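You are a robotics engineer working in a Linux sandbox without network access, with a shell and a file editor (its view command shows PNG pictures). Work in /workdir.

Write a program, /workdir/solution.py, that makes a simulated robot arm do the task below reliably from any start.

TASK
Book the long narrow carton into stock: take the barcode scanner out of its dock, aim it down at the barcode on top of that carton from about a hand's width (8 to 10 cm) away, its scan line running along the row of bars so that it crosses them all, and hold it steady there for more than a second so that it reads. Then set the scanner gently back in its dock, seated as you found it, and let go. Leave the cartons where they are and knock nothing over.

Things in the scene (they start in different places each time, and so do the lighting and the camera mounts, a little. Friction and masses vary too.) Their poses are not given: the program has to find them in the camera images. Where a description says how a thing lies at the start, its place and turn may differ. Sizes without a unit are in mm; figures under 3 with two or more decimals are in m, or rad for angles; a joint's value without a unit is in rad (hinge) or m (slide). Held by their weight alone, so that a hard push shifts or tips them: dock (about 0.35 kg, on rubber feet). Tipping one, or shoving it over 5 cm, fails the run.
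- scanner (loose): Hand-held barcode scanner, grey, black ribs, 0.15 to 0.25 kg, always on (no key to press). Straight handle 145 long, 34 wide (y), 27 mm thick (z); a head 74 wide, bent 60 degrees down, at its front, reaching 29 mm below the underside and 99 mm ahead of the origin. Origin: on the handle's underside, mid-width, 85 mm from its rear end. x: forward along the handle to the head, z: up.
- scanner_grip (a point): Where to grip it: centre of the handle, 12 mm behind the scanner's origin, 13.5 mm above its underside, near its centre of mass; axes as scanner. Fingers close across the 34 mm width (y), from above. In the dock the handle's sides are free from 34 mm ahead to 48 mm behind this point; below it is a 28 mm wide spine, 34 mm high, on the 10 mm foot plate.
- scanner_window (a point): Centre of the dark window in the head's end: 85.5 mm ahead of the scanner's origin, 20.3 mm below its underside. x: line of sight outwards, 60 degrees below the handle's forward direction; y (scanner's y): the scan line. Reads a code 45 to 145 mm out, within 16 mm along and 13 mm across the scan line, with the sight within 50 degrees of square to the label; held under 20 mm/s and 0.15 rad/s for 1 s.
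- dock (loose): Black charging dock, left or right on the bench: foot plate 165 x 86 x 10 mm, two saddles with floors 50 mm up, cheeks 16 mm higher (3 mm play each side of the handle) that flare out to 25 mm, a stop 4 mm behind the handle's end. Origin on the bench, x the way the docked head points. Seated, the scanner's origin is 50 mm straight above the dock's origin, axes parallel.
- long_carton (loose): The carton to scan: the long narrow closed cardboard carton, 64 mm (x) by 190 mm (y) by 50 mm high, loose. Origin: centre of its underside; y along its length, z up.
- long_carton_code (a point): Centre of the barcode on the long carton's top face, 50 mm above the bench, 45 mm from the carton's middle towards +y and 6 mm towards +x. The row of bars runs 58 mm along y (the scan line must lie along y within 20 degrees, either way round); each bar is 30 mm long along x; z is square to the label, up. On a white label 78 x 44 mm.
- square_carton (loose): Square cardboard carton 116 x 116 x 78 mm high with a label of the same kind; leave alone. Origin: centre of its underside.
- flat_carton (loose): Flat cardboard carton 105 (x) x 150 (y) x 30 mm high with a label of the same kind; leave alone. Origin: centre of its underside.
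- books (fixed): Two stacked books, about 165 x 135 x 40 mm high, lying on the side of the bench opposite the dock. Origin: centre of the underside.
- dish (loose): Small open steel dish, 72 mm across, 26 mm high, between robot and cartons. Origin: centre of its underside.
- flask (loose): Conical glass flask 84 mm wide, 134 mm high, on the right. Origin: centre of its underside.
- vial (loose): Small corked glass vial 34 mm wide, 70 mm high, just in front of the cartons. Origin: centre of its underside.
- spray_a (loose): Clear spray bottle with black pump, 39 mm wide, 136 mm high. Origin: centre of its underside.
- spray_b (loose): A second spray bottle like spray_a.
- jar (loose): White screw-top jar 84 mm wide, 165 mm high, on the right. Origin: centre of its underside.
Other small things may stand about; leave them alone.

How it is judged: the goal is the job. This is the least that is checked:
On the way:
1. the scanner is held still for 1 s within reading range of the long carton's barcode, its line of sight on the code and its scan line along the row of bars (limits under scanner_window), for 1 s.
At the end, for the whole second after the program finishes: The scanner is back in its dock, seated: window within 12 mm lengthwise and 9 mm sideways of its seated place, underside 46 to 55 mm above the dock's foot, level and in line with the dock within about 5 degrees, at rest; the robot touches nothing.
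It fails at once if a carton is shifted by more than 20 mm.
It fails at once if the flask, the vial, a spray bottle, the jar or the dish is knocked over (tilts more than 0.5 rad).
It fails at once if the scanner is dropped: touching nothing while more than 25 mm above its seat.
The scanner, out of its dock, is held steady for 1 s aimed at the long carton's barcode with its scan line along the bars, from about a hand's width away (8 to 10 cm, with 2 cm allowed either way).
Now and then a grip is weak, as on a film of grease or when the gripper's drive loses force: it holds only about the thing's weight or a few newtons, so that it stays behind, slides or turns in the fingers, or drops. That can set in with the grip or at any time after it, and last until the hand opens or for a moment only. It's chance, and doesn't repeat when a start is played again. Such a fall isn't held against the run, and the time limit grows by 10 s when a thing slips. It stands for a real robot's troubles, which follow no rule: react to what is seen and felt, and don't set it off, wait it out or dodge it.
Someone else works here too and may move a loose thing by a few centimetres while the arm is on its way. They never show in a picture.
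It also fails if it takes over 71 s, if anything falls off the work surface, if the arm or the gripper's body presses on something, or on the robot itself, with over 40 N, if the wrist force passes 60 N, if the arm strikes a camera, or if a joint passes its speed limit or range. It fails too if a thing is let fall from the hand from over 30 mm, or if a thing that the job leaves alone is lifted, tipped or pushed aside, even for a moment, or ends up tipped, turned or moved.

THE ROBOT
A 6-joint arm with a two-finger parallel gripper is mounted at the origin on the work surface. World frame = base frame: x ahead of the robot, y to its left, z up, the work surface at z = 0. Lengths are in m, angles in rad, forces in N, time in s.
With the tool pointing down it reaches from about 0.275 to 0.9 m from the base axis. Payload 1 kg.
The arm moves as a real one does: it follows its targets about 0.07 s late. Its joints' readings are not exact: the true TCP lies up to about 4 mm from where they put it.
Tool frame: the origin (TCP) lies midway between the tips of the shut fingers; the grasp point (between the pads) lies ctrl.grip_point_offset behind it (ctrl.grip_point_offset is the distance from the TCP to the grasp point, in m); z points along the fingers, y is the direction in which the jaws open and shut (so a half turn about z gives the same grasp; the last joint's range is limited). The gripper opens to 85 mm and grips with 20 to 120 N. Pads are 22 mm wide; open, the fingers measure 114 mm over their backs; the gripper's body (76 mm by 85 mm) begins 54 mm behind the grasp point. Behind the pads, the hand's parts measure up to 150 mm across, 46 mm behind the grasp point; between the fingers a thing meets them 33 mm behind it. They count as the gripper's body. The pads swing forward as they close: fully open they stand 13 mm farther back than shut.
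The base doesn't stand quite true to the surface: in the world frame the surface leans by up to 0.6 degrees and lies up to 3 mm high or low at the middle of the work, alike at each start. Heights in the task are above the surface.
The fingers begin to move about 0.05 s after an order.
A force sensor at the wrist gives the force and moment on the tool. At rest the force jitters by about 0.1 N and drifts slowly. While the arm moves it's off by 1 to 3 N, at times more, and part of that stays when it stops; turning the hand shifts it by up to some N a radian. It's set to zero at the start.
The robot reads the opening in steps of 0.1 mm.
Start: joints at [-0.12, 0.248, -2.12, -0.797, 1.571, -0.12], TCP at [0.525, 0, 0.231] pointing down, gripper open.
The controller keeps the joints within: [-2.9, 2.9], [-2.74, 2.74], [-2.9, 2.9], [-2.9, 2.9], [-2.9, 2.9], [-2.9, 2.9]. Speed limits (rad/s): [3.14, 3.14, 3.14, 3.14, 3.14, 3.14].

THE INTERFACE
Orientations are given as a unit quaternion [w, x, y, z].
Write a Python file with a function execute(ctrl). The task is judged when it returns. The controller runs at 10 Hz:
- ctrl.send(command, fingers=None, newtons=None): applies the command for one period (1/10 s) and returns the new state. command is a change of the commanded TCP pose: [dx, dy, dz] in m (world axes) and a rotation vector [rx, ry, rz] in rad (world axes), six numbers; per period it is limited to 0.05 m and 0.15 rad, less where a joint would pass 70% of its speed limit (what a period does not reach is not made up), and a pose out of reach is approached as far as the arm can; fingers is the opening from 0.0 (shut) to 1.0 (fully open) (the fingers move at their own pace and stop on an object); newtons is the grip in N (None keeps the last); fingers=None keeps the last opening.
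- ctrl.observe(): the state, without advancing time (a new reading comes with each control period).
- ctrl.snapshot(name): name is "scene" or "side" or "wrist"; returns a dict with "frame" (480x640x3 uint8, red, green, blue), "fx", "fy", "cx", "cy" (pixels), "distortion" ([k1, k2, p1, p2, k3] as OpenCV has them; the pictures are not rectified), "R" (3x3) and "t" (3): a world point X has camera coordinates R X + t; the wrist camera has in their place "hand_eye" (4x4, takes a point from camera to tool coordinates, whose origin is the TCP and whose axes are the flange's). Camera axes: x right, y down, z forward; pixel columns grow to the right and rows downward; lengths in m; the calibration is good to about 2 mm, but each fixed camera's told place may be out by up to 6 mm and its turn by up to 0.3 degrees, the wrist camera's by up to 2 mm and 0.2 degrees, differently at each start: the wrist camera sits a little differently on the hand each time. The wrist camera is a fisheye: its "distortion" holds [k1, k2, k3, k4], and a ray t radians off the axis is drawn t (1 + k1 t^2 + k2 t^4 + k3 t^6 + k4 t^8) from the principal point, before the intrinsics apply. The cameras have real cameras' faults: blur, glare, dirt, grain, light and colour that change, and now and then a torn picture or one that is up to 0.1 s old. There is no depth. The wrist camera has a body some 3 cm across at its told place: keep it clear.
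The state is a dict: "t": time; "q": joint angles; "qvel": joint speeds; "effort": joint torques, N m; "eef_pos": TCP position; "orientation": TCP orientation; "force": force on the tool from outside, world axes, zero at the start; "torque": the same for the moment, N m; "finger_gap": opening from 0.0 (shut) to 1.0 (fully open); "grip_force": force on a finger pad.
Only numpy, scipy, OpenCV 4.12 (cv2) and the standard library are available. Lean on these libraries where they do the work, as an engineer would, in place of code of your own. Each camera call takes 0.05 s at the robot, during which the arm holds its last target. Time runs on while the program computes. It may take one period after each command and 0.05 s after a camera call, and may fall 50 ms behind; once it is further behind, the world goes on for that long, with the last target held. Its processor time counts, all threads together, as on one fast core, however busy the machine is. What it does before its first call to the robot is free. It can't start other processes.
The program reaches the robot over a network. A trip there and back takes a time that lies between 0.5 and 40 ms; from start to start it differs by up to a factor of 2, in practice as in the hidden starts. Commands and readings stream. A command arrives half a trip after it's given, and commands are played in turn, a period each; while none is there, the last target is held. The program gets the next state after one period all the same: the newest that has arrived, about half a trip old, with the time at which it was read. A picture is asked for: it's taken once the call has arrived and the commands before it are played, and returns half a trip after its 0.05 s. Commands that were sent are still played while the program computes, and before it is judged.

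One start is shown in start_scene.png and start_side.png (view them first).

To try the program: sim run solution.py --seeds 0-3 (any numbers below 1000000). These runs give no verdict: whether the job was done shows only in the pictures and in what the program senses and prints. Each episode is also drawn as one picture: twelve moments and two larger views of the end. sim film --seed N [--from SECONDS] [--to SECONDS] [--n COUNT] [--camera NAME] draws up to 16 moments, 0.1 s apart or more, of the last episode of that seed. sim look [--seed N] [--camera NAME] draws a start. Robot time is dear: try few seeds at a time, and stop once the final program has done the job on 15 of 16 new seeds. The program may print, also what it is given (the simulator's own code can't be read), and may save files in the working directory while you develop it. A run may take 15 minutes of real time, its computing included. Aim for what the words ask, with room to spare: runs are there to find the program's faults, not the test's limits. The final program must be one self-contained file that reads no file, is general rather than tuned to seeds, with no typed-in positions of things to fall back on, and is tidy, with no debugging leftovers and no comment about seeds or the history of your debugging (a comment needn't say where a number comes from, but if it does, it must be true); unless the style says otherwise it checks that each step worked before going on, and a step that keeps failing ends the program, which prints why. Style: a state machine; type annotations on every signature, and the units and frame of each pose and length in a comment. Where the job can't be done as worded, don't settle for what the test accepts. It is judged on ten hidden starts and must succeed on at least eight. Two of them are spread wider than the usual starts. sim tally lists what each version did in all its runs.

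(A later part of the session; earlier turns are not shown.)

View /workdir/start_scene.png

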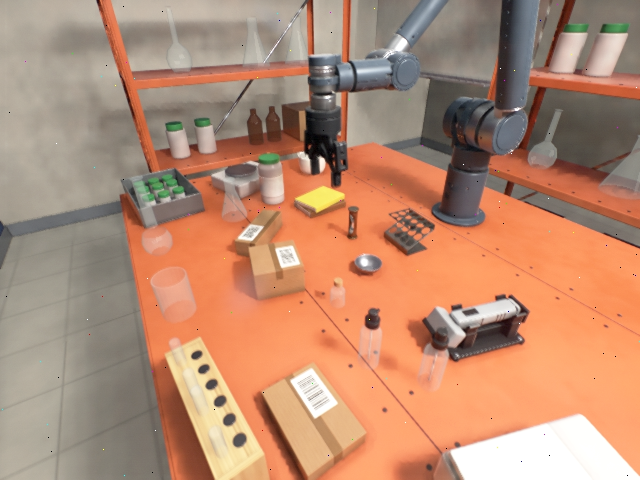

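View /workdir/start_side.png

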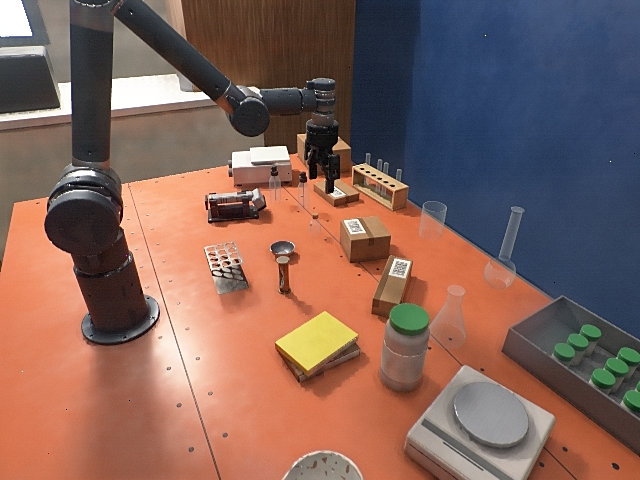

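```bash
cd /workdir; cat > solution.py <<'E'
"""Scan the long carton's barcode with the hand scanner, then seat the scanner in its dock again.

Things are located with the wrist camera: a coarse search over colour maps of the bench proposes places, and
the contour of a box model is then fitted to the edges in the picture. A state machine does the job, looking
again before each step that depends on where something is, and after each step that may have gone wrong.

Lengths are in m and angles in rad, unless marked as mm or multiplied by MM or DEG. "World" is the robot's
base frame and "tool" the frame at the TCP; things have the frames given in the task.
"""
from __future__ import annotations

from enum import Enum, IntEnum, auto
from itertools import product
from typing import Any, Callable, Iterable, NamedTuple, Optional, Sequence

import cv2
import numpy as np
from scipy.ndimage import distance_transform_edt, maximum_filter
from scipy.spatial.transform import Rotation

Array = np.ndarray
Pose = np.ndarray  # 4 x 4 rigid transform, translation in m
Span = tuple[float, float]
MM = 1e-3
DEG = np.pi / 180


class Trouble(Exception):
    """A step did not work."""


class Lost(Trouble):
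    """The scanner is no longer between the fingers."""


class Slipping(Trouble):
    """The scanner is still held, but has moved between the fingers."""


# ---------------------------------------------------------------- poses

def make_pose(position: Sequence[float] = (0, 0, 0), rotvec: Sequence[float] = (0, 0, 0)) -> Pose:
    """Pose from a position (m) and a rotation vector (rad), both in the parent frame."""
    pose = np.eye(4)
    pose[:3, :3] = cv2.Rodrigues(np.array(rotvec, float))[0]
    pose[:3, 3] = position
    return pose


def inverse(pose: Pose) -> Pose:
    """The parent frame's pose in the child frame (m)."""
    result = np.eye(4)
    result[:3, :3] = pose[:3, :3].T
    result[:3, 3] = -pose[:3, :3].T @ pose[:3, 3]
    return result


def transform(pose: Pose, points: Array) -> Array:
    """Points (m) taken from a pose's own frame to its parent frame."""
    return points @ pose[:3, :3].T + pose[:3, 3]


def rotvec_of(pose: Pose) -> Array:
    """A pose's rotation vector (rad) in its parent frame."""
    return Rotation.from_matrix(pose[:3, :3]).as_rotvec()


def offset(start: Pose, end: Pose) -> Array:
    """Shift (m) and rotation vector (rad) from start to end, in the axes of start."""
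    relative = inverse(start) @ end
    return np.r_[relative[:3, 3], rotvec_of(relative)]


def near(a: Pose, b: Pose, distance: float, angle: float) -> bool:
    """Whether two poses in one frame agree within a distance (m) and an angle (rad)."""
    gap = offset(a, b)
    return bool(np.linalg.norm(gap[:3]) <= distance and np.linalg.norm(gap[3:]) <= angle)


def between(start: Pose, end: Pose, share: float) -> Pose:
    """The pose a share of the way along the straight path between two poses in one frame."""
    gap = offset(start, end) * share
    return start @ make_pose(gap[:3], gap[3:])


def lifted(pose: Pose, rise: float) -> Pose:
    """A world pose moved straight up by rise (m)."""
    return make_pose((0, 0, rise)) @ pose


def at_height(pose: Pose, z: float) -> Pose:
    """A world pose moved straight up or down to height z (m)."""
    return lifted(pose, z - pose[2, 3])


def heading_of(pose: Pose) -> float:
    """Direction of a world pose's x axis about the vertical (rad)."""
    return float(np.arctan2(pose[1, 0], pose[0, 0]))


def bearing_of(pose: Pose) -> float:
    """Direction from the base to a world pose, about the vertical (rad)."""
    return float(np.arctan2(pose[1, 3], pose[0, 3]))


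def unit(vectors: Array) -> Array:
    return vectors / (np.linalg.norm(vectors, axis=-1, keepdims=True) + 1e-12)


# ---------------------------------------------------------------- shapes

class Shade(IntEnum):
    BENCH = 0
    BLACK = 1
    GREY = 2
    CARDBOARD = 3
    WHITE = 4


def colour_steps() -> Array:
    """For a border from one shade to another, two weightings of red, green and blue, either of which may rise."""
    steps = np.zeros((len(Shade), len(Shade), 2, 3))
    for a, b, weights in ((Shade.BLACK, Shade.BENCH, (0.8, 0.2, 0.0)),
                          (Shade.BLACK, Shade.GREY, (0.2, 0.4, 0.4)),
                          (Shade.GREY, Shade.BENCH, (1.0, -0.3, -0.7)),
                          (Shade.CARDBOARD, Shade.BENCH, (1.8, -2.2, 0.0)),
                          (Shade.CARDBOARD, Shade.WHITE, (0.0, 0.3, 0.9))):
        steps[a, b], steps[b, a] = weights, np.negative(weights)
    steps[Shade.GREY, Shade.BENCH, 1] = 0.4 * steps[Shade.GREY, Shade.BLACK, 0]  # the dock behind the scanner
    steps[Shade.CARDBOARD, Shade.BENCH, 1] = (0.2, 0.1, 0.2)  # glare on the bench
    return steps


COLOUR_STEPS = colour_steps()


class Box(NamedTuple):
    pose: Pose     # centre and axes in the thing's frame, m
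    half: Array    # half sizes along its own axes, m
    radius: float  # rounding of the edges, m
    shade: Shade


def box(x: Span, y: Span, z: Span, shade: Shade, radius: float = 0.0, frame: Pose = np.eye(4)) -> Box:
    """Box from its extents and edge radius in mm, along the axes of a frame given in the thing's frame."""
    low, high = np.sort(np.array([x, y, z], float)).T * MM
    return Box(frame @ make_pose((low + high) / 2), (high - low) / 2, radius * MM, shade)


class Shape:
    """A thing made of rounded boxes, with points sampled along their edges. All in the thing's frame, m."""

    def __init__(self, boxes: Sequence[Box], spacing: float = 3 * MM) -> None:
        self.boxes = list(boxes)
        self.axes = np.array([b.pose[:3, :3] for b in boxes])
        self.centres = np.array([b.pose[:3, 3] for b in boxes])
        self.halves = np.array([b.half for b in boxes])
        self.radii = np.array([b.radius for b in boxes])
        self.shades = np.array([b.shade for b in boxes])
        points, frames, owners = [], [], []
        for (index, b), k, u, v in product(enumerate(boxes), range(3), (-1, 1), (-1, 1)):
            i, j = (k + 1) % 3, (k + 2) % 3
            core, axes = b.half - b.radius, b.pose[:3, :3].T
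            count = int(round(2 * core[k] / spacing))
            for s in (np.arange(count) + 0.5) / max(count, 1) * 2 - 1:
                points.append(b.pose[:3, 3] + s * core[k] * axes[k] + u * core[i] * axes[i] + v * core[j] * axes[j])
                frames.append([axes[k], u * axes[i], v * axes[j]])
                owners.append(index)
        self.points = np.array(points)  # one edge radius inside the surface
        self.frames = np.array(frames)  # per point: the edge's direction and its two faces' normals
        self.owners = np.array(owners)  # per point: its box

    def shade_seen(self, eye: Array, points: Array, ignore: Optional[Array] = None) -> Array:
        """Shade first met by the ray from the eye through each point, ignoring one box per ray."""
        origin = np.einsum("bji,bj->bi", self.axes, eye - self.centres)[:, None]
        rays = (points - eye) @ self.axes + 1e-12
        halves = (self.halves - 0.25 * self.radii[:, None])[:, None]
        a, b = (-halves - origin) / rays, (halves - origin) / rays
        enter, leave = np.minimum(a, b).max(2), np.maximum(a, b).min(2)
        enter[enter > leave] = np.inf
        if ignore is not None:
            enter[ignore, np.arange(len(points))] = np.inf
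        return np.where(np.isfinite(enter.min(0)), self.shades[enter.argmin(0)], Shade.BENCH)

    def contour(self, eye: Array) -> tuple[Array, Array, Array, Array]:
        """Borders between shades seen from the eye: points, edge directions, outward directions, colour steps."""
        rays = self.points - eye
        facing = np.einsum("nki,ni->nk", self.frames[:, 1:], rays)
        rim = facing[:, 0] * facing[:, 1] < 0
        frames, owners = self.frames[rim], self.owners[rim]
        outward = unit(np.cross(frames[:, 0], rays[rim]))
        outward *= np.sign(np.einsum("nki,ni->n", frames[:, 1:], outward))[:, None]
        points = self.points[rim] + self.radii[owners, None] * outward
        inside = self.shade_seen(eye, points - 1.5 * MM * outward)
        outside = self.shade_seen(eye, points + 1.5 * MM * outward, owners)
        keep = (inside == self.shades[owners]) & (inside != outside)
        return points[keep], frames[keep, 0], outward[keep], COLOUR_STEPS[inside[keep], outside[keep]]


def dock_boxes() -> list[Box]:
    """The dock in its own frame (mm): plate, spine, stop, and two saddles with flared cheeks."""
    boxes = [box((-94.5, 70.5), (-43, 43), (2, 10), Shade.BLACK, 1),
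             box((-60, 22), (-14, 14), (10, 44), Shade.BLACK),
             box((-95, -88), (-24.5, 24.5), (42.5, 76), Shade.BLACK)]
    for x in ((22, 43.5), (-82, -60)):
        boxes.append(box(x, (-27, 27), (10, 50), Shade.BLACK))
        for side in (-1, 1):
            boxes += [box(x, (side * 20, side * 27), (50, 66), Shade.BLACK),
                      box(x, (side * 25, side * 30), (66, 75), Shade.BLACK)]
    return boxes


def hand_boxes(gap: float) -> list[Box]:
    """What the hand hides from the wrist camera, in the tool frame, for a finger opening in m."""
    inner = gap / MM / 2                # mm
    tip = -13 * (gap / FULL_GAP) ** 2   # mm
    boxes = [box((-14, 14), (-42, 42), (-140, -73), Shade.BLACK)]
    for side in (-1, 1):
        boxes += [box((-11, 11), (side * inner, side * (inner + 10)), (tip - 45, tip), Shade.BLACK),
                  box((-14, 14), (side * inner, side * (inner + 30)), (-100, tip - 42), Shade.BLACK)]
    return boxes


FULL_GAP = 85 * MM          # the fingers' widest opening
HANDLE_WIDTH = 34 * MM      # along the scanner's y
HANDLE_THICKNESS = 27 * MM  # along the scanner's z
GRIP = make_pose((0, 0, 13.5 * MM))  # scanner's frame: on the free part of the handle, close to where it balances
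WINDOW = make_pose((85.5 * MM, 0, -20.3 * MM), (0, 60 * DEG, 0))  # scanner's frame: x is the line of sight
SEAT = make_pose((0, 0, 50 * MM))             # dock's frame: the seated scanner
CODE = make_pose((6 * MM, 45 * MM, 50 * MM))  # long carton's frame: the barcode

# Each in its own frame, mm. The scanner's parts are handle, top panel, head and bezel; of the carton only the top.
SCANNER = Shape([box((-85, 62), (-17, 17), (0, 27), Shade.GREY, 6.5),
                 box((7, 37), (-7.5, 7.5), (27.5, 28.5), Shade.BLACK),
                 box((-46.5, -9), (-37, 37), (-16, 16), Shade.GREY, 5.5, WINDOW),
                 box((-10, -0.5), (-38.5, 38.5), (-16.5, 16.5), Shade.BLACK, 1.5, WINDOW)])
DOCK = Shape(dock_boxes())
DOCKED = Shape(DOCK.boxes + [b._replace(pose=SEAT @ b.pose) for b in SCANNER.boxes])
CARTON = Shape([box((-32, 32), (-95, 95), (49.5, 50), Shade.CARDBOARD),
                box((-22, 22), (-39, 39), (0, 0.3), Shade.WHITE, 0, CODE)])

# The scanner in the frame of a level surface it lies on: upright, on either side, on its back.
RESTING_POSES = [make_pose((0, 0, 15 * MM), (0, -10 * DEG, 0))] + [
    make_pose((0, 0, height * MM), (0, -pitch * DEG, 0)) @ make_pose(rotvec=(roll * DEG, 0, 0)) @ inverse(GRIP)
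    for roll, pitch, height in ((90, 8, 29), (-90, 8, 29), (180, 0, 14))]


# ---------------------------------------------------------------- fitting shapes to pictures

EDGE_NOISE = 2.0  # pixels
# How far a thing may be from a guess, along (m) and about (rad) its own axes.
ON_BENCH = np.array([0.02, 0.02, 0.003, 0.006, 0.006, 0.15])
IN_DOCK = np.array([0.01, 0.005, 0.004, 0.02, 0.03, 0.05])
IN_HAND = np.array([0.01, 0.001, 0.006, 0.005, 0.1, 0.005])
FALLEN = np.array([0.02, 0.02, 0.02, 0.2, 0.2, 0.2])


class View:
    """One wrist-camera picture, with the camera's pose and a mask of the pixels that nothing hides."""

    def __init__(self, shot: dict[str, Any], tool: Pose, gap: float) -> None:
        """tool: TCP pose in the world; gap: finger opening (m)."""
        self.image = cv2.GaussianBlur(shot["frame"].astype(np.float32), (0, 0), 0.7)
        self.focal = np.array([shot["fx"], shot["fy"]])   # pixels
        self.centre = np.array([shot["cx"], shot["cy"]])  # pixels
        self.distortion = np.r_[np.asarray(shot["distortion"])[::-1], 1.0]
        self.tool = tool
        self.camera = tool @ shot["hand_eye"]  # camera in the world
        self.from_world = inverse(self.camera)
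        self.clear = np.zeros(self.image.shape[:2], np.uint8)
        self.clear[4:-4, 4:-4] = 1
        self.hide(hand_boxes(gap), tool)

    def project(self, points: Array) -> Array:
        """Pixels of world points (m) through the fisheye lens, also for rays beyond 90 degrees."""
        local = transform(self.from_world, points)
        radius = np.hypot(local[..., 0], local[..., 1]) + 1e-12
        angle = np.minimum(np.arctan2(radius, local[..., 2]), 1.7)
        scale = angle * np.polyval(self.distortion, angle ** 2) / radius
        return local[..., :2] * scale[..., None] * self.focal + self.centre

    def hide(self, boxes: Iterable[Box], pose: Pose) -> None:
        """Mask the pixels covered by the boxes of a thing at a world pose."""
        lattice = np.array(list(product((-1, 0, 1), repeat=3)))
        for b in boxes:
            pixels = self.project(transform(pose @ b.pose, lattice * (b.half + MM)))
            cv2.fillConvexPoly(self.clear, cv2.convexHull(pixels.astype(np.int32)), 0)

    def colours(self, pixels: Array) -> Array:
        return cv2.remap(self.image, pixels.astype(np.float32), None, cv2.INTER_LINEAR,
                         borderMode=cv2.BORDER_REPLICATE)

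    def is_clear(self, pixels: Array) -> Array:
        return cv2.remap(self.clear, pixels.astype(np.float32), None, cv2.INTER_NEAREST) > 0

    def bench_colour(self) -> Array:
        """Median red, green and blue of the bench below the camera."""
        x, y = np.meshgrid(np.linspace(-0.2, 0.2, 20), np.linspace(-0.3, 0.3, 30))  # from the camera, world axes, m
        pixels = self.project(np.dstack([x + self.camera[0, 3], y + self.camera[1, 3], 0 * x]))
        colours = self.colours(pixels).reshape(-1, 3) + 2
        warmth = (colours[:, 0] - colours[:, 1]) / colours[:, 0] * self.is_clear(pixels).ravel()
        return np.median(colours[warmth >= np.quantile(warmth, 0.6)], axis=0)


class Fit(NamedTuple):
    pose: Pose      # the thing in the world
    support: float  # share of the visible contour that lies on a matching edge
    count: int      # visible contour points


def edge_offsets(view: View, shape: Shape, pose: Pose, reach: int) -> tuple[Array, Array, Array]:
    """Look for the edge at each contour point of a shape at a world pose, within reach (pixels) along its normal.

    Returns the distances to the edges (pixels), their strengths (0 to 1) and the contour's
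    Jacobian for a shift (m) and turn (rad) of the thing in its own axes.
    """
    points, along, outward, steps = shape.contour(transform(inverse(pose), view.camera[:3, 3]))
    nudge = 0.1 * MM
    pixels = view.project(transform(pose, np.concatenate([points[None], points + nudge * np.eye(3)[:, None]])))
    keep = view.is_clear(pixels[:1])[0] if len(points) else np.zeros(0, bool)
    if not keep.any():
        return np.zeros(0), np.zeros(0), np.zeros((0, 6))
    points, along, outward, steps, pixels = points[keep], along[keep], outward[keep], steps[keep], pixels[:, keep]
    slope = ((pixels[1:] - pixels[0]) / nudge).transpose(1, 0, 2)  # pixels per m
    tangent = unit(np.einsum("ni,nij->nj", along, slope))
    normal = tangent[:, ::-1] * (1, -1)
    normal *= np.sign(np.einsum("ni,nij,nj->n", outward, slope, normal))[:, None]

    shifts = np.arange(-reach - 2, reach + 3)
    line = pixels[0][:, None] + shifts[:, None] * normal[:, None]
    profile = sum(view.colours(line + side * tangent[:, None]) for side in (-1, 0, 1)) / 3
    level = steps @ profile.transpose(0, 2, 1) / (profile.mean((1, 2))[:, None, None] + 8)
    rise = (level[..., 2:] - level[..., :-2]).max(1)
    inner = rise[:, 1:-1]
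    peaks = np.where((inner >= rise[:, :-2]) & (inner >= rise[:, 2:]), inner, 0)
    best = (peaks * np.exp(-0.5 * (shifts[2:-2] / reach) ** 2)).argmax(1)

    rows = np.arange(len(best))
    before, top, after = rise[rows, best], rise[rows, best + 1], rise[rows, best + 2]
    fraction = np.clip(0.5 * (after - before) / np.maximum(2 * top - before - after, 1e-6), -0.5, 0.5)
    strength = np.clip((peaks[rows, best] - 0.04) / 0.08, 0, 1)
    gradient = np.einsum("nij,nj->ni", slope, normal)
    return best - reach + fraction, strength, np.c_[gradient, np.cross(points, gradient)]


def fit_shape(views: Sequence[View], shape: Shape, guess: Pose, sigma: Array,
              reaches: Sequence[int] = (9, 7, 5, 4, 3, 3)) -> Fit:
    """Move a shape from a guessed world pose until its contour lies on the pictures' edges.

    sigma: how far it may be from the guess, along (m) and about (rad) its own axes; reaches: pixels, one per round.
    """
    pose, support, count = guess, 0.0, 0
    for reach in reaches:
        distance, strength, jacobian = map(np.concatenate, zip(*(edge_offsets(v, shape, pose, reach) for v in views)))
        count = len(distance)
        if count < 20:
            return Fit(pose, 0.0, count)
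        drift, step = offset(pose, guess), np.zeros(6)
        for _ in range(4):
            residual = distance - jacobian @ step
            weighted = jacobian.T * strength / (1 + (3 * residual / reach) ** 2) ** 2 / EDGE_NOISE ** 2
            step = np.linalg.solve(weighted @ jacobian + np.diag(sigma ** -2.0),
                                   weighted @ distance + drift / sigma ** 2)
        pose = pose @ make_pose(step[:3], step[3:])
        support = float(np.mean(strength * np.exp(-0.5 * ((distance - jacobian @ step) / 1.5) ** 2)))
    return Fit(pose, support, count)


def best_fit(views: Sequence[View], shape: Shape, guesses: Iterable[Pose], sigma: Array) -> Fit:
    """The best supported of the fits from several world poses."""
    return max((fit_shape(views, shape, guess, sigma) for guess in guesses), key=lambda fit: fit.support)


# ---------------------------------------------------------------- finding things

CELL = 5 * MM  # side of a search cell on the bench
WORKSPACE = ((0.53, 0.0), (0.33, 0.56))    # centre and half sizes of the searched area, world x and y, m
ALL_HEADINGS = np.arange(0, 360, 10) * DEG  # about the world's z
# Contour support that is enough ...
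CONFIRMED = 0.48     # for a thing where it was expected
SEEN = 0.58          # for a thing in a new place
SEEN_CLEARLY = 0.68  # for a thing found anywhere from a single picture
SURE = 0.82          # to look no further


class Patch(NamedTuple):
    """A level rectangle of a thing (its own frame, mm) that should, or by a negative weight should not, be a shade."""
    shade: Shade
    x: Span
    y: Span
    z: float
    weight: float


def surround(shade: Shade, x: Span, y: Span, z: float, weight: float) -> list[Patch]:
    """Four strips 15 mm wide around a rectangle (thing's frame, mm), sharing a weight."""
    strips = (((x[0] - 15, x[0]), y), ((x[1], x[1] + 15), y), (x, (y[0] - 15, y[0])), (x, (y[1], y[1] + 15)))
    return [Patch(shade, *strip, z, weight / 4) for strip in strips]


class Thing(NamedTuple):
    name: str
    shape: Shape
    patches: list[Patch]


DOCKED_SCANNER = Thing("docked scanner", DOCKED, [
    Patch(Shade.GREY, (-75, 55), (-10, 10), 77, 1.0), Patch(Shade.GREY, (58, 76), (-32, 32), 77, 0.5),
    Patch(Shade.BENCH, (-90, 66), (-39, 39), 10, -1.0), Patch(Shade.BLACK, (-90, 66), (-39, 39), 10, 1.0),
    *surround(Shade.BENCH, (-105, 105), (-50, 50), 10, 1.0)])
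EMPTY_DOCK = Thing("dock", DOCK, [
    Patch(Shade.BENCH, (-90, 66), (-39, 39), 10, -1.0), Patch(Shade.BLACK, (-90, 66), (-39, 39), 10, 0.5),
    *surround(Shade.BENCH, (-99, 75), (-47, 47), 10, 1.5)])
LONG_CARTON = Thing("long carton", CARTON, [
    Patch(Shade.WHITE, (-13, 25), (9, 81), 50, 1.0), Patch(Shade.CARDBOARD, (-28, 28), (-91, 0), 50, 1.0),
    *surround(Shade.WHITE, (-20, 32), (2, 88), 50, -1.0), *surround(Shade.CARDBOARD, (-38, 38), (-101, 101), 50, -1.0)])
LOOSE_SCANNER_PATCHES = [Patch(Shade.GREY, x, y, 35, weight) for x, y, weight in (
    ((-75, 55), (-10, 10), 1.0), ((58, 80), (-30, 30), 0.3), ((-80, 40), (26, 42), -0.5),
    ((-80, 40), (-42, -26), -0.5), ((-112, -96), (-15, 15), -0.2), ((108, 124), (-30, 30), -0.2))]


def ramp(value: Array, zero: float, one: float) -> Array:
    return np.clip((value - zero) / (one - zero), 0, 1)


def shade_map(view: View, shade: Shade, points: Array) -> Array:
    """How much each world point (m) of a grid looks like a shade: -1 to 1, and 0 where it is hidden."""
    pixels = view.project(points)
    red, green, blue = (view.colours(pixels) + 2).transpose(2, 0, 1)
    bench_red, bench_green, bench_blue = view.bench_colour()
    saturation = (1 - blue / red) / (1 - bench_blue / bench_red)
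    hue = (green - blue) / np.maximum(red - blue, 4) - (bench_green - bench_blue) / (bench_red - bench_blue)
    black = ramp(red / bench_red, 0.6, 0.4) * ramp(green / bench_red, 0.42, 0.3)
    white = ramp(saturation, 0.65, 0.2)
    grey = ramp(saturation, 0.55, 0.38) * (1 - black)
    cardboard = ramp(hue, 0.03, 0.12) * ramp(hue, 0.55, 0.4) * ramp(saturation, 0.25, 0.45) * (1 - black)
    likeness = {Shade.BLACK: black, Shade.GREY: grey, Shade.CARDBOARD: cardboard, Shade.WHITE: white,
                Shade.BENCH: np.clip(1 - black - grey - cardboard, 0, 1)}[shade]
    return ((2 * likeness - 1) * view.is_clear(pixels)).astype(np.float32)


def sweep(views: Sequence[View], patches: Sequence[Patch], centre: Sequence[float], extent: Span,
          headings: Array, count: int) -> list[Pose]:
    """The likeliest world poses of a thing within extent (m) of centre (world x and y, m), at the headings (rad)."""
    margin = int(135 * MM / CELL)  # cells that the patches reach from the thing's origin
    axes = [c + CELL * np.arange(-n, n + 1) for c, n in zip(centre, (int(e / CELL) + margin for e in extent))]
    x, y = np.meshgrid(*axes)
    layers = {(patch.shade, patch.z) for patch in patches}
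    maps = {(shade, z): sum(shade_map(view, shade, np.dstack([x, y, np.full_like(x, z * MM)])) for view in views)
            for shade, z in layers}
    scores = []
    for heading in headings:
        kernels = {layer: np.zeros((2 * margin + 1,) * 2, np.float32) for layer in layers}
        for patch in patches:
            corners = np.array([(patch.x[i], patch.y[j], 0) for i, j in ((0, 0), (0, 1), (1, 1), (1, 0))]) * MM
            cells = transform(make_pose(rotvec=(0, 0, heading)), corners)[:, :2] / CELL + margin
            area = cv2.fillConvexPoly(np.zeros_like(kernels[patch.shade, patch.z]),
                                      np.round(cells * 16).astype(np.int32), 1, shift=4)
            kernels[patch.shade, patch.z] += patch.weight * area / area.sum()
        scores.append(sum(cv2.matchTemplate(maps[layer], kernels[layer], cv2.TM_CCORR) for layer in layers))
    volume = np.array(scores)
    peaks = np.argwhere(volume == maximum_filter(volume, (5, 7, 7), mode="nearest"))
    peaks = peaks[np.argsort(-volume[tuple(peaks.T)])[:count]]
    return [make_pose((axes[0][i + margin], axes[1][j + margin], 0), (0, 0, headings[k])) for k, j, i in peaks]


def refine(views: Sequence[View], thing: Thing, guesses: Sequence[Pose]) -> Fit:
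    """Best fit from coarse world poses (likeliest first) and, unless it is a sure one, from around the first two."""
    fit = best_fit(views, thing.shape, guesses, ON_BENCH)
    if fit.support >= SURE:
        return fit
    around = [guess @ make_pose((x * MM, y * MM, 0)) for guess in guesses[:2]
              for x, y in product((-14, 0, 14), repeat=2) if x or y]
    return best_fit(views, thing.shape, [fit.pose] + around, ON_BENCH)


def find(views: Sequence[View], thing: Thing) -> Pose:
    """World pose of a thing anywhere in the workspace, from all views together or else from one of them."""
    for some in [views] + [[view] for view in reversed(views) if len(views) > 1]:
        fit = refine(some, thing, sweep(some, thing.patches, *WORKSPACE, ALL_HEADINGS, 14))
        if fit.support >= (SEEN if len(some) > 1 else SEEN_CLEARLY):
            return fit.pose
    raise Trouble(f"the {thing.name} was not found")


def track(view: View, thing: Thing, last: Pose) -> Pose:
    """World pose of a thing last seen at a world pose, even if it has since been moved by up to 8 cm."""
    fit = fit_shape([view], thing.shape, last, ON_BENCH)
    if fit.support < SURE:
        headings = heading_of(last) + np.arange(-42, 43, 6) * DEG
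        guesses = sweep([view], thing.patches, last[:2, 3], (0.08, 0.08), headings, 6)
        other = refine([view], thing, [at_height(guess, last[2, 3]) for guess in guesses])
        if other.support > fit.support + (0.1 if near(last, fit.pose, 6 * MM, 3 * DEG) else 0.0):
            fit = other
    if fit.support < (CONFIRMED if near(last, fit.pose, 6 * MM, 3 * DEG) else SEEN):
        raise Trouble(f"the {thing.name} is not in sight")
    return fit.pose


def find_loose_scanner(views: Sequence[View], centre: Sequence[float]) -> Pose:
    """World pose of a scanner lying on the bench or on some low thing, within 25 cm of centre (world x and y, m)."""
    fits = []
    for base in (0, 45):  # height of what it lies on, mm
        patches = [patch._replace(z=patch.z + base) for patch in LOOSE_SCANNER_PATCHES]
        for place, rest in product(sweep(views, patches, centre, (0.25, 0.25), ALL_HEADINGS, 4), RESTING_POSES):
            fits.append(fit_shape(views, SCANNER, lifted(place @ rest, base * MM), FALLEN, (12, 9, 7, 5)))
    fits.sort(key=lambda fit: -fit.support)
    best = best_fit(views, SCANNER, [fit.pose for fit in fits[:4]], FALLEN)
    if best.support < CONFIRMED:
        raise Trouble("the scanner was not found")
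    return best.pose


def find_bare_places(view: View, radius: float) -> list[Array]:
    """Centres (world x and y, m) of bare discs of bench of a radius (m), nearest the camera first."""
    steps = CELL * np.arange(-80, 81)
    x, y = np.meshgrid(view.camera[0, 3] + steps, view.camera[1, 3] + steps)
    grid = np.dstack([x, y, np.full_like(x, 20 * MM)])  # world
    colours = view.colours(view.project(grid)) + 8
    tint = cv2.medianBlur(colours[..., 2] / colours[..., 0], 5)  # clear glass shows as a change of tint
    bare = (np.abs(tint - cv2.GaussianBlur(tint, (0, 0), 3)) < 0.022) & (shade_map(view, Shade.BENCH, grid) > 0)
    room = CELL * distance_transform_edt(np.pad(cv2.medianBlur(bare.astype(np.uint8), 3), 1))[1:-1, 1:-1]
    places = grid[::4, ::4, :2][room[::4, ::4] >= radius]
    return sorted(places, key=lambda place: np.linalg.norm(place - view.camera[:2, 3]))


# ---------------------------------------------------------------- arm

PERIOD = 0.1             # s
GRIP_FORCE = 60.0        # N
FIRM_GRIP_FORCE = 110.0  # N, once the grip has given way
JOINT_RANGE = 2.75       # rad
JOINT_STEP = 0.14        # rad per period, 45 % of the speed limit
TURN_STEP = 0.13         # rad per period, of the tool
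# Arm geometry, m: height of the shoulder above the base, lengths of the three links after it,
# sideways offset of the wrist's centre from the arm's plane, and distance from there to the TCP.
SHOULDER, UPPER_ARM, FOREARM, WRIST_LINK = 0.29574, 0.4142, 0.33456, 0.18585
WRIST_OFFSET, TOOL_LENGTH = 0.06291, 0.22677
TOOL_AT_ZERO = np.array([[0, -1, 0], [0, 0, -1], [1, 0, 0]], float)  # tool axes in the world with all joints at 0
POINT_DOWN = make_pose(rotvec=(np.pi, 0, 0))  # the tool in a frame whose z is up and whose x is the camera's side


def joints_for(tool: Pose) -> Optional[Array]:
    """Joint angles (rad, elbow up) for a TCP pose in the world; None if it is not comfortably in reach."""
    wrist = tool[:3, 3] - TOOL_LENGTH * tool[:3, 2]  # world, m
    radius = np.hypot(wrist[0], wrist[1])
    if radius < 0.2:
        return None
    base = np.arctan2(wrist[1], wrist[0]) - np.arcsin(WRIST_OFFSET / radius)
    local = make_pose(rotvec=(0, 0, -base))[:3, :3] @ tool[:3, :3] @ TOOL_AT_ZERO.T
    pitch, bend, roll = Rotation.from_matrix(local).as_euler("YZY")
    out = np.sqrt(radius ** 2 - WRIST_OFFSET ** 2) - WRIST_LINK * np.sin(pitch)  # forearm's end from the shoulder, m
    up = wrist[2] - WRIST_LINK * np.cos(pitch) - SHOULDER
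    cosine = (out ** 2 + up ** 2 - UPPER_ARM ** 2 - FOREARM ** 2) / (2 * UPPER_ARM * FOREARM)
    if cosine > np.cos(0.4) or abs(bend - np.pi / 2) > 1.15:  # too near a singularity
        return None
    elbow = np.arccos(max(cosine, -1))
    shoulder = np.arctan2(out, up) - np.arctan2(FOREARM * np.sin(elbow), UPPER_ARM + FOREARM * np.cos(elbow))
    joints = np.array([base, shoulder, -elbow, pitch - shoulder - elbow, bend, -roll])
    return joints if np.abs(joints).max() <= JOINT_RANGE else None


def joint_travel(start: Pose, end: Pose) -> Optional[float]:
    """Highest joint rate (rad per whole path) going straight between TCP poses (world); None if that can't be done."""
    samples = 12
    path = [joints_for(between(start, end, (k + 1) / samples)) for k in range(samples)]
    if any(joints is None for joints in path):
        return None
    jump = float(np.abs(np.diff(path, axis=0)).max())  # rad
    return jump * samples if jump < 1 else None


def looking_down(bearing: float, reach: float, height: float) -> Pose:
    """TCP pose (world) pointing down with the camera outwards, at a bearing (rad), reach and height (m)."""
    return make_pose(rotvec=(0, 0, bearing)) @ make_pose((reach, 0, height)) @ POINT_DOWN


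class Arm:
    """Straight-line motion that watches the grip and the wrist force."""

    def __init__(self, ctrl: Any) -> None:
        self.ctrl = ctrl
        self.state = ctrl.observe()
        self.holding = False
        self.target = self.pose  # commanded TCP pose in the world
        self.wait(3)
        self.settle()

    @property
    def pose(self) -> Pose:
        """Measured TCP pose in the world."""
        pose = make_pose(self.state["eef_pos"])
        pose[:3, :3] = Rotation.from_quat(self.state["orientation"], scalar_first=True).as_matrix()
        return pose

    @property
    def gap(self) -> float:
        """Finger opening (m)."""
        return self.state["finger_gap"] * FULL_GAP

    def step(self, target: Pose, fingers: Optional[float] = None, newtons: Optional[float] = None) -> None:
        """Command a nearby TCP pose (world) for one period, gripping harder if the pads lose force."""
        if self.holding and self.state["grip_force"] < GRIP_FORCE / 2:
            fingers, newtons = 0.0, FIRM_GRIP_FORCE
        change = np.r_[target[:3, 3] - self.target[:3, 3], rotvec_of(target @ inverse(self.target))]
        self.state = self.ctrl.send(change, fingers=fingers, newtons=newtons)
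        self.target = target
        if self.holding and self.gap < 20 * MM:
            self.holding = False
            raise Lost("the scanner slipped out of the fingers")

    def wait(self, periods: int) -> None:
        for _ in range(periods):
            self.step(self.target)

    def settle(self) -> None:
        """Wait until the arm stands still; if it is not where it was sent, go on from where it is."""
        still = 0
        for _ in range(12):
            before = self.pose
            self.wait(1)
            still = still + 1 if near(before, self.pose, 0.4 * MM, 0.003) else 0
            if still == 2:
                break
        if not near(self.target, self.pose, 1.2 * MM, 0.005):
            self.target = self.pose

    def move(self, goal: Pose, speed: float = 0.35, force_limit: float = 20.0) -> None:
        """Go straight to a TCP pose (world) at a peak speed (m/s); back off if the force changes by force_limit (N)."""
        start, rest = self.target, self.state["force"].copy()
        travel = joint_travel(start, goal)
        if travel is None:
            raise Trouble(f"there is no way to {goal[:3, 3].round(3)} within the arm's reach")
        gap = offset(start, goal)
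        distance, angle = np.linalg.norm(gap[:3]), np.linalg.norm(gap[3:])
        periods = max(np.pi / 2 * max(distance / (speed * PERIOD), angle / TURN_STEP, travel / JOINT_STEP),
                      2 + 20 * np.sqrt(distance))  # the second term limits the acceleration
        passed = [start]
        for share in 0.5 - 0.5 * np.cos(np.linspace(0, np.pi, int(periods) + 2)[1:]):
            self.step(between(start, goal, share))
            if np.linalg.norm(self.state["force"] - rest) > force_limit:
                for earlier in reversed(passed[-3:]):
                    self.step(earlier)
                self.settle()
                raise Trouble("the hand met something on its way")
            passed.append(self.target)

    def press_down(self, floor: float, speed: float, force: float) -> bool:
        """Lower the TCP at speed (m/s) to height floor (world, m); stop and say so if pushed up with force (N)."""
        readings = []
        for _ in range(2):
            self.wait(1)
            readings.append(self.state["force"][2])
        while self.target[2, 3] > floor:
            self.step(lifted(self.target, -speed * PERIOD))
            if self.state["force"][2] - np.mean(readings) > force:
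                self.step(at_height(self.target, self.pose[2, 3]))
                return True
        return False

    def set_fingers(self, gap: float, newtons: Optional[float] = None) -> None:
        """Order an opening (m) and wait until the fingers stop."""
        self.step(self.target, gap / FULL_GAP, newtons)
        for _ in range(15):
            before = self.gap
            self.wait(1)
            if abs(self.gap - before) < 0.3 * MM:
                break

    def let_go(self, gap: float) -> None:
        """Open the fingers to a gap (m)."""
        self.holding = False
        self.set_fingers(gap)

    def look(self) -> View:
        """A wrist picture taken at rest."""
        self.settle()
        return View(self.ctrl.snapshot("wrist"), self.pose, self.gap)


# ---------------------------------------------------------------- the job

CLEARANCE = 200 * MM     # world height above which hand and scanner pass over the things on the bench
READ_DISTANCE = 90 * MM  # from the window to the barcode, along the line of sight
READ_PERIODS = 18
OPEN_GAP = 60 * MM       # between the fingers
MAX_FAILURES = 4         # of any one step
# TCP positions (world, m) from which the bench is surveyed, one for each try.
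SURVEY_POINTS = ((0.42, 0.0, 0.36), (0.42, 0.22, 0.32), (0.42, -0.22, 0.32), (0.6, 0.0, 0.34))
# How far from its seat the scanner may lie, along and about the dock's axes.
SEAT_TOLERANCE = (6 * MM, 5 * MM, 4.5 * MM, 3 * DEG, 2.5 * DEG, 3.5 * DEG)


class State(Enum):
    SURVEY = auto()
    APPROACH = auto()
    GRASP = auto()
    LIFT = auto()
    AIM = auto()
    READ = auto()
    RETURN = auto()
    SEAT = auto()
    RELEASE = auto()
    RECOVER = auto()
    SET_UPRIGHT = auto()
    DONE = auto()


class Job:
    """The state machine: each state's method does one step, checks it and names the next state."""

    def __init__(self, ctrl: Any) -> None:
        self.arm = Arm(ctrl)
        # The tool in the scanner's frame for a perfect grip; not quite shut, the pads stand about 2 mm back.
        self.grasp = GRIP @ POINT_DOWN @ make_pose((0, 0, ctrl.grip_point_offset - 2 * MM))
        self.held = inverse(self.grasp)  # the scanner in the tool frame
        self.dock = self.carton = self.scanner = np.eye(4)  # world poses, set by the survey
        self.docked = True  # whether the scanner, when not held, lies in its dock
        self.side = 0       # +1 or -1 while it lies with its +y or -y side up
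        self.scanned = False
        self.given_up = False
        self.failures = dict.fromkeys(State, 0)

    def run(self) -> None:
        steps: dict[State, tuple[Callable[[], State], State]] = {  # the step, and where to go on if it fails
            State.SURVEY: (self.survey, State.SURVEY),
            State.APPROACH: (self.approach, State.RECOVER),
            State.GRASP: (self.take_hold, State.APPROACH),
            State.LIFT: (self.lift, State.APPROACH),
            State.AIM: (self.aim, State.AIM),
            State.READ: (self.read, State.AIM),
            State.RETURN: (self.come_back, State.RETURN),
            State.SEAT: (self.seat, State.RETURN),
            State.RELEASE: (self.release, State.RECOVER),
            State.RECOVER: (self.recover, State.RECOVER),
            State.SET_UPRIGHT: (self.set_upright, State.SET_UPRIGHT),
        }
        state = State.SURVEY
        while state is not State.DONE:
            step, fallback = steps[state]
            try:
                state = step()
            except Trouble as trouble:
                state = self.after_trouble(state, trouble, fallback)
        if self.given_up:
            self.report("The job is not done")
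        else:
            error = offset(self.dock @ SEAT, self.scanner)  # dock's axes, m and rad
            self.report(f"Done; the scanner lies {error[0] / MM:.1f} mm along, {error[1] / MM:.1f} mm across "
                        f"and {np.linalg.norm(error[3:]) / DEG:.1f} degrees from its seat")

    def after_trouble(self, state: State, trouble: Trouble, fallback: State) -> State:
        """Report a failed step and choose the next state."""
        self.report(f"{state.name} failed: {trouble}")
        self.failures[state] += 1
        if self.failures[state] >= MAX_FAILURES:
            self.report(f"Giving up after {MAX_FAILURES} failures of {state.name}")
            self.given_up = True
            return State.RETURN if self.arm.holding and state in (State.AIM, State.READ) else State.DONE
        if isinstance(trouble, Lost):
            self.scanner = self.arm.pose @ self.held
            return State.RECOVER
        return State.RETURN if isinstance(trouble, Slipping) else fallback

    def report(self, message: str) -> None:
        print(f"{self.arm.state['t']:5.1f} s  {message}.")

    def only_docking_left(self) -> bool:
        return self.scanned or self.given_up

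    # Where to go

    def raised(self, tool: Pose) -> Pose:
        """A TCP pose (world) lifted, if need be, until hand and scanner clear the things on the bench."""
        lowest = tool[2, 3]  # world, m
        if self.arm.holding:
            lowest = min(lowest, transform(tool @ self.held, SCANNER.points)[:, 2].min() - SCANNER.radii.max())
        return lifted(tool, max(0.0, CLEARANCE - lowest))

    def travel(self, goal: Pose) -> None:
        """Go to a TCP pose (world), crossing the bench only at a clear height, and round the base if need be."""
        here = self.arm.target
        if np.linalg.norm(goal[:2, 3] - here[:2, 3]) <= 30 * MM and np.linalg.norm(offset(here, goal)[3:]) <= 0.3:
            self.arm.move(goal)
            return
        route = [self.raised(here), self.raised(goal), goal]
        if joint_travel(route[0], route[1]) is None:
            route.insert(1, looking_down((bearing_of(here) + bearing_of(goal)) / 2, 0.48, 0.3))
        for waypoint in route:
            if not near(self.arm.target, waypoint, MM, DEG):
                self.arm.move(waypoint)

    def gripping_pose(self, above: float = 0.0, behind: float = 0.0) -> Pose:
        """TCP pose (world) on the handle of the lying scanner, or above and behind that (m, along the hand's axes)."""
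        if not self.docked:
            above += 5 * MM  # keeps the fingertips off what it lies on
        return (self.scanner @ GRIP @ make_pose(rotvec=(-self.side * np.pi / 2, 0, 0))
                @ make_pose((-behind, 0, above)) @ inverse(GRIP) @ self.grasp)

    def reading_pose(self) -> Pose:
        """TCP pose (world) that aims the held scanner at the code, as squarely and handily as the arm can."""
        options = []
        for way_round, slant in product((0, np.pi), np.arange(0, 31, 10) * DEG):
            window = (self.carton @ CODE @ make_pose(rotvec=(0, 0, way_round))
                      @ make_pose(rotvec=(0, np.pi / 2 - slant, 0)) @ make_pose((-READ_DISTANCE, 0, 0)))  # world
            tool = window @ inverse(self.held @ WINDOW)
            if joint_travel(self.raised(tool), tool) is not None:
                turning = np.abs(joints_for(tool) - self.arm.state["q"]).max()  # rad
                options.append((turning + 6 * slant, tool))
        if not options:
            raise Trouble("the barcode is out of reach")
        return min(options, key=lambda option: option[0])[1]

    def seating_pose(self) -> Pose:
        """TCP pose (world) at which the held scanner is seated."""
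        return self.dock @ SEAT @ inverse(self.held)

    # Looking

    def fit_held(self, view: View) -> Fit:
        """The held scanner (world pose), where it was in the hand or else slid and turned between the pads."""
        fit = fit_shape([view], SCANNER, view.tool @ self.held, IN_HAND)
        if fit.support >= SEEN_CLEARLY:
            return fit
        pads = view.tool @ inverse(self.grasp) @ GRIP  # world
        guesses = [pads @ make_pose((0, 0, z * MM), (0, pitch * DEG, 0)) @ make_pose((x * MM, 0, 0)) @ inverse(GRIP)
                   for x, z, pitch in product((-8, 4, 16), (0, -14), range(-48, 49, 8))]
        other = best_fit([view], SCANNER, guesses, IN_HAND)
        return other if other.support > fit.support + 0.08 else fit

    def look_holding(self, must_stay: bool = False) -> View:
        """Measure how the scanner lies in the hand; return the picture with the scanner masked out."""
        view = self.arm.look()
        fit, expected = self.fit_held(view), view.tool @ self.held  # world
        if fit.support < 0.35:
            raise Trouble("the scanner cannot be made out in the hand")
        if not near(expected, fit.pose, 3.5 * MM, 2.5 * DEG):
            self.held = inverse(view.tool) @ fit.pose
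        if not near(expected, fit.pose, 6 * MM, 4 * DEG):
            self.arm.step(self.arm.target, 0.0, FIRM_GRIP_FORCE)
            if must_stay:
                raise Slipping("the scanner shifted in the fingers")
            self.report("The scanner shifted in the fingers; allowing for it")
        view.hide(SCANNER.boxes, fit.pose)
        return view

    def look_at_scanner(self) -> None:
        """Update the world pose of the scanner where it lies, and of the dock if it lies there."""
        view = self.arm.look()
        if self.docked:
            both = track(view, DOCKED_SCANNER, self.dock)
            fit = fit_shape([view], SCANNER, both @ SEAT, IN_DOCK)
            view.hide(SCANNER.boxes, fit.pose)
            dock = fit_shape([view], DOCK, both, ON_BENCH)
            self.dock = dock.pose if dock.support >= SEEN and dock.count >= 80 else both
        else:
            fit = fit_shape([view], SCANNER, self.scanner, FALLEN / 4)
        if fit.support < CONFIRMED:
            raise Trouble("the scanner is not where it was")
        self.scanner = fit.pose

    def is_seated(self) -> bool:
        return self.docked and bool(np.all(np.abs(offset(self.dock @ SEAT, self.scanner)) <= SEAT_TOLERANCE))

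    def look_at_code(self) -> Pose:
        """Pose of the barcode in the frame of the held scanner's window."""
        view = self.look_holding(must_stay=True)
        before, self.carton = self.carton, track(view, LONG_CARTON, self.carton)
        if not near(before, self.carton, 8 * MM, 4 * DEG):
            raise Trouble("the carton has moved")
        return inverse(view.tool @ self.held @ WINDOW) @ self.carton @ CODE

    @staticmethod
    def is_aimed(code: Pose) -> bool:
        """Whether a barcode (window's frame) is on the line of sight at reading distance, along the scan line."""
        return bool(np.abs(code[:3, 3] - (READ_DISTANCE, 0, 0)).max() <= 5 * MM and abs(code[1, 1]) >= np.cos(5 * DEG))

    # States

    def survey(self) -> State:
        """Find the docked scanner and the long carton in two views of the bench."""
        views = [self.arm.look()]
        self.travel(make_pose(SURVEY_POINTS[self.failures[State.SURVEY]]) @ POINT_DOWN)
        views.append(self.arm.look())
        self.dock, self.carton = find(views, DOCKED_SCANNER), find(views, LONG_CARTON)
        self.scanner = self.dock @ SEAT
        self.arm.step(self.arm.target, OPEN_GAP / FULL_GAP)
        return State.APPROACH

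    def approach(self) -> State:
        """Bring the open fingers above the handle, looking again at each stage."""
        self.travel(self.raised(self.gripping_pose(behind=20 * MM)))
        self.look_at_scanner()
        if self.only_docking_left() and self.is_seated():
            return State.DONE
        for _ in range(3):
            aimed_at = self.scanner
            self.arm.move(self.gripping_pose(above=55 * MM), force_limit=10.0)
            self.look_at_scanner()
            if near(aimed_at, self.scanner, 6 * MM, 4 * DEG):
                return State.GRASP
        raise Trouble("the scanner does not stay in one place")

    def take_hold(self) -> State:
        """Lower the fingers around the handle, close them, and check the opening and the pads' force."""
        aimed_at = self.scanner
        self.arm.move(self.gripping_pose(), speed=0.1, force_limit=6.0)
        self.look_at_scanner()
        if not near(aimed_at, self.scanner, 4 * MM, 3 * DEG):
            raise Trouble("the scanner has moved")
        self.arm.set_fingers(0.0, GRIP_FORCE)
        gap, force = self.arm.gap, self.arm.state["grip_force"]
        if abs(gap - (HANDLE_THICKNESS if self.side else HANDLE_WIDTH)) > 4 * MM or force < GRIP_FORCE / 2:
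            self.arm.let_go(OPEN_GAP)
            raise Trouble(f"no firm grip on the handle ({gap / MM:.0f} mm, {force:.0f} N)")
        self.held = inverse(self.arm.pose) @ self.scanner
        self.arm.holding = True
        return State.SET_UPRIGHT if self.side else State.LIFT

    def lift(self) -> State:
        """Lift the scanner a little; if it does not come along properly, set it back and let go."""
        start = self.arm.target
        try:
            self.arm.move(lifted(start, 18 * MM), speed=0.06)
            self.look_holding(must_stay=True)
        except Lost:
            raise
        except Trouble as trouble:
            self.arm.press_down(start[2, 3], speed=0.025, force=3.5)
            self.arm.let_go(OPEN_GAP)
            raise Trouble(str(trouble)) from None
        return State.RETURN if self.only_docking_left() else State.AIM

    def aim(self) -> State:
        """Carry the scanner over the code, look at the carton afresh, and come down to reading distance."""
        self.travel(self.raised(self.reading_pose()))
        view = self.look_holding(must_stay=True)
        try:
            self.carton = track(view, LONG_CARTON, self.carton)
        except Trouble:
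            self.travel(make_pose(SURVEY_POINTS[self.failures[State.AIM]]) @ POINT_DOWN)
            self.carton = find([self.look_holding(must_stay=True)], LONG_CARTON)
            raise
        self.travel(self.reading_pose())
        return State.READ

    def read(self) -> State:
        """Hold still; it counts only if the pictures before and after show the scanner on the code."""
        for _ in range(3):
            if self.is_aimed(self.look_at_code()):
                self.arm.wait(READ_PERIODS)
                code = self.look_at_code()
                if self.is_aimed(code):
                    self.report(f"Held on the barcode from {code[0, 3] / MM:.0f} mm, "
                                f"{np.linalg.norm(code[1:3, 3]) / MM:.1f} mm off its centre")
                    self.scanned = True
                    return State.RETURN
            self.travel(self.reading_pose())
        raise Trouble("the scanner does not stay on the code")

    def come_back(self) -> State:
        """Look at the empty dock from beside it, where the scanner does not hide it."""
        retries = self.failures[State.RETURN]
        sides = (0.125, -0.16) if self.dock[1, 3] < 0 else (-0.16, 0.125)  # along the dock's y, m; inner side first
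        places = [self.raised(self.dock @ SEAT @ make_pose((-15 * MM, side, 0)) @ self.grasp) for side in sides]
        places = [place for place in places if joints_for(place) is not None] or places
        self.travel(places[retries % len(places)])
        view = self.look_holding()
        seen = track(view, EMPTY_DOCK, self.dock) if retries < 2 else find([view], EMPTY_DOCK)
        if not near(seen, self.dock, 2.5 * MM, 1.5 * DEG):  # otherwise the earlier, closer look is the better one
            self.dock = seen
        return State.SEAT

    def seat(self) -> State:
        """Lower the scanner between the cheeks until the saddles carry it."""
        self.travel(lifted(self.seating_pose(), 40 * MM))
        fit = fit_shape([self.look_holding()], DOCK, self.dock, ON_BENCH)
        if fit.count >= 20 and (fit.support < 0.3 or not near(fit.pose, self.dock, 6 * MM, 4 * DEG)):
            raise Trouble("the dock is not where it was")
        goal = self.seating_pose()
        self.arm.move(lifted(goal, 30 * MM), force_limit=8.0)
        felt = (self.arm.press_down(goal[2, 3] + 5 * MM, speed=0.025, force=3.5)
                or self.arm.press_down(goal[2, 3] - 7 * MM, speed=0.007, force=2.0))
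        if not felt or self.arm.pose[2, 3] - goal[2, 3] > 3 * MM:
            view = self.look_holding()
            if not near(view.tool @ self.held, self.dock @ SEAT, 6 * MM, 6 * DEG):
                raise Trouble("the scanner did not come to rest in its seat")
        return State.RELEASE

    def release(self) -> State:
        """Let go, withdraw, and check that the scanner lies seated."""
        self.arm.let_go(OPEN_GAP)
        self.scanner, self.docked = self.dock @ SEAT, True
        self.arm.move(lifted(self.arm.target, 50 * MM), speed=0.15)
        self.arm.move(self.gripping_pose(above=110 * MM))
        self.look_at_scanner()
        if not self.is_seated():
            raise Trouble("the scanner is not seated")
        return State.DONE if self.only_docking_left() else State.APPROACH

    def recover(self) -> State:
        """Find the scanner again, in its dock or wherever it has fallen."""
        self.arm.let_go(OPEN_GAP)
        retries = self.failures[State.RECOVER]
        height = 0.25 + 0.03 * retries  # of the TCP, world, m
        over = make_pose((*self.scanner[:2, 3], height), (0, 0, heading_of(self.scanner)))  # world, where last seen
        places = [over @ make_pose((-30 * MM, aside, 0)) @ POINT_DOWN for aside in (-50 * MM, 50 * MM)]
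        if retries % 2 or any(joints_for(place) is None for place in places):
            places = [looking_down(bearing_of(over) + aside, 0.5, height) for aside in (-7 * DEG, 7 * DEG)]
        views = []
        for place in places:
            self.travel(place)
            views.append(self.arm.look())
        self.scanner = find_loose_scanner(views, over[:2, 3])
        self.docked = near(self.scanner, self.dock @ SEAT, 8 * MM, 5 * DEG)
        self.side = int(np.sign(self.scanner[2, 1])) if abs(self.scanner[2, 1]) > np.cos(40 * DEG) else 0
        if not self.side and self.scanner[2, 2] < np.cos(45 * DEG):
            raise Trouble("the scanner lies on its back or on end, and this program cannot turn it over")
        return State.APPROACH

    def set_upright(self) -> State:
        """Roll a scanner picked up on its side past its tipping angle, set it down, and let it settle upright."""
        bearing = np.sign(self.dock[1, 3]) * (62 + 15 * self.failures[State.SET_UPRIGHT]) * DEG
        self.travel(looking_down(bearing, 0.42, 0.32))
        view = self.arm.look()
        view.hide(SCANNER.boxes, view.tool @ self.held)
        # The scanner just above a bare disc, in a frame at the disc's centre whose x points away from the base.
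        rolled = (make_pose((-45 * MM, 0, 55 * MM), (0, 0, -self.side * np.pi / 2))
                  @ make_pose(rotvec=(0, -12 * DEG, 0)) @ make_pose(rotvec=(self.side * 35 * DEG, 0, 0))
                  @ inverse(GRIP))
        goals = (make_pose((x, y, 0), (0, 0, np.arctan2(y, x))) @ rolled @ inverse(self.held)  # TCP, world
                 for x, y in find_bare_places(view, 120 * MM) if np.hypot(x, y) > 0.42)
        goal = next((goal for goal in goals if joint_travel(self.raised(goal), goal) is not None), None)
        if goal is None:
            raise Trouble("there is no bare place within reach to stand the scanner up in")
        self.travel(self.raised(goal))
        self.arm.move(goal, speed=0.2, force_limit=7.0)
        if not self.arm.press_down(goal[2, 3] - 30 * MM, speed=0.015, force=2.0):
            raise Trouble("the bench was not felt")
        self.scanner = self.arm.pose @ self.held
        self.arm.let_go(HANDLE_THICKNESS + 14 * MM)
        self.arm.move(self.arm.target @ make_pose((0, 0, -60 * MM)), speed=0.08)
        return State.RECOVER


def execute(ctrl: Any) -> None:
    Job(ctrl).run()
E
awk 'length>120{print FNR": "length}' solution.py; python3 -m pyflakes solution.py 2>/dev/null; python3 - <<'E'
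import ast
for n in ast.walk(ast.parse(open('/workdir/solution.py').read())):
    if isinstance(n,ast.FunctionDef) and (n.returns is None or any(a.annotation is None and a.arg!='self' for a in n.args.args)): print('unannotated',n.name)
E
cat > t12.py <<'E'
from solution import *
import lib,pickle,glob
cv2.setNumThreads(1)
for f in sorted(glob.glob('data/run_0*')):
    try: rec,log=pickle.load(open(f,'rb'))
    except Exception: continue
    V=[View(d,lib.T_of(s),s['finger_gap']*.085) for n,d,s in rec[:2]]
    print(f[9:17],find(V,DOCKED_SCANNER)[:2,3].round(3),find(V,LONG_CARTON)[:2,3].round(3),end=' | ')
# reach over a wide spread of carton and dock poses
class A: pass
j=Job.__new__(Job); j.arm=A(); j.arm.holding=True; j.grasp=GRIP@POINT_DOWN@make_pose((0,0,.0167)); j.held=inverse(j.grasp)
rng=np.random.default_rng(0); bad=0; sl=[]; via=0
for k in range(600):
    sg=rng.choice([-1,1]); j.dock=make_pose((rng.uniform(.27,.56),sg*rng.uniform(.15,.48),0),(0,0,rng.uniform(-.7,.7))); j.carton=make_pose((rng.uniform(.48,.8),rng.uniform(-.38,.38),0),(0,0,rng.uniform(-3.14,3.14)))
    q=joints_for(j.seating_pose()); up=j.raised(j.seating_pose())
    if q is None or joints_for(up) is None: print('dock unreachable',j.dock[:2,3]); continue
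    j.arm.state={'q':q}
    try: r=j.reading_pose()
    except Trouble: print('code unreachable',j.carton[:2,3]); continue
    sl.append(round(np.degrees(np.arccos(min(1,-(r@j.held@WINDOW)[2,0])))))
    if joint_travel(up,j.raised(r)) is None:
        via+=1; m=looking_down((bearing_of(up)+bearing_of(r))/2,.48,.3); bad+=joint_travel(up,m) is None or joint_travel(m,j.raised(r)) is None
print('\nslants',np.unique(sl,return_counts=True),'via',via,'bad',bad)
E
python3 t12.py
```

```text
002_5281 [0.398 0.237] [ 0.636 -0.22 ] | 003_3de5 [ 0.379 -0.23 ] [0.606 0.217] | 003_9005 [ 0.356 -0.292] [0.71  0.058] | 003_94e0 [ 0.35 -0.28] [0.548 0.166] | 003_95ec [ 0.368 -0.355] [ 0.642 -0.183] | 007_0e6d [ 0.388 -0.262] [ 0.562 -0.146] | 007_8191 [0.353 0.278] [ 0.629 -0.252] | 009_08c0 [ 0.35 -0.28] [0.548 0.166] | 009_1c8e [ 0.388 -0.262] [ 0.562 -0.146] | 009_d8d5 [ 0.379 -0.23 ] [0.606 0.217] | 009_e6cc [ 0.356 -0.292] [0.71  0.058] | 013_2403 [0.438 0.319] [ 0.584 -0.062] | 014_70ab [ 0.379 -0.304] [0.7   0.167] | 014_c1f3 [0.438 0.319] [ 0.584 -0.062] | 016_5588 [ 0.465 -0.222] [ 0.621 -0.008] | 016_5a63 [0.349 0.269] [ 0.661 -0.116] | 016_6178 [ 0.37 -0.39] [0.577 0.276] | 016_a4ab [0.39  0.429] [0.549 0.137] | 020_0854 [ 0.401 -0.292] [ 0.603 -0.103] | 020_3478 [0.357 0.322] [0.669 0.251] | 020_37b3 [ 0.401 -0.25 ] [0.668 0.264] | 020_bdbd [ 0.459 -0.172] [0.633 0.12 ] | 024_dbe0 [0.438 0.319] [ 0.584 -0.062] | 025_32a9 [0.438 0.319] [ 0.584 -0.062] | 025_ecf4 [ 0.37 -0.39] [0.577 0.276] | 027_85f4 [0.438 0.319] [ 0.584 -0.062] | 027_f9af [ 0.37 -0.39] [0.577 0.276] | dock unreachable [ 0.2782 -0.191 ]
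dock unreachable [ 0.2913 -0.1732]
dock unreachable [ 0.2794 -0.2095]
dock unreachable [0.2774 0.221 ]
dock unreachable [0.2935 0.1968]
dock unreachable [0.2713 0.1609]
dock unreachable [ 0.281  -0.1879]
dock unreachable [0.2734 0.1673]
dock unreachable [ 0.283  -0.2071]
dock unreachable [ 0.3053 -0.1665]
dock unreachable [ 0.3093 -0.1635]
dock unreachable [ 0.3044 -0.1768]
dock unreachable [ 0.2812 -0.1995]
dock unreachable [ 0.2772 -0.2185]
dock unreachable [ 0.3005 -0.1814]
dock unreachable [0.2734 0.1809]
dock unreachable [ 0.2825 -0.1978]
dock unreachable [ 0.2823 -0.1781]

slants (array([ 0, 10]), array([568,  14])) via 2 bad 0
```

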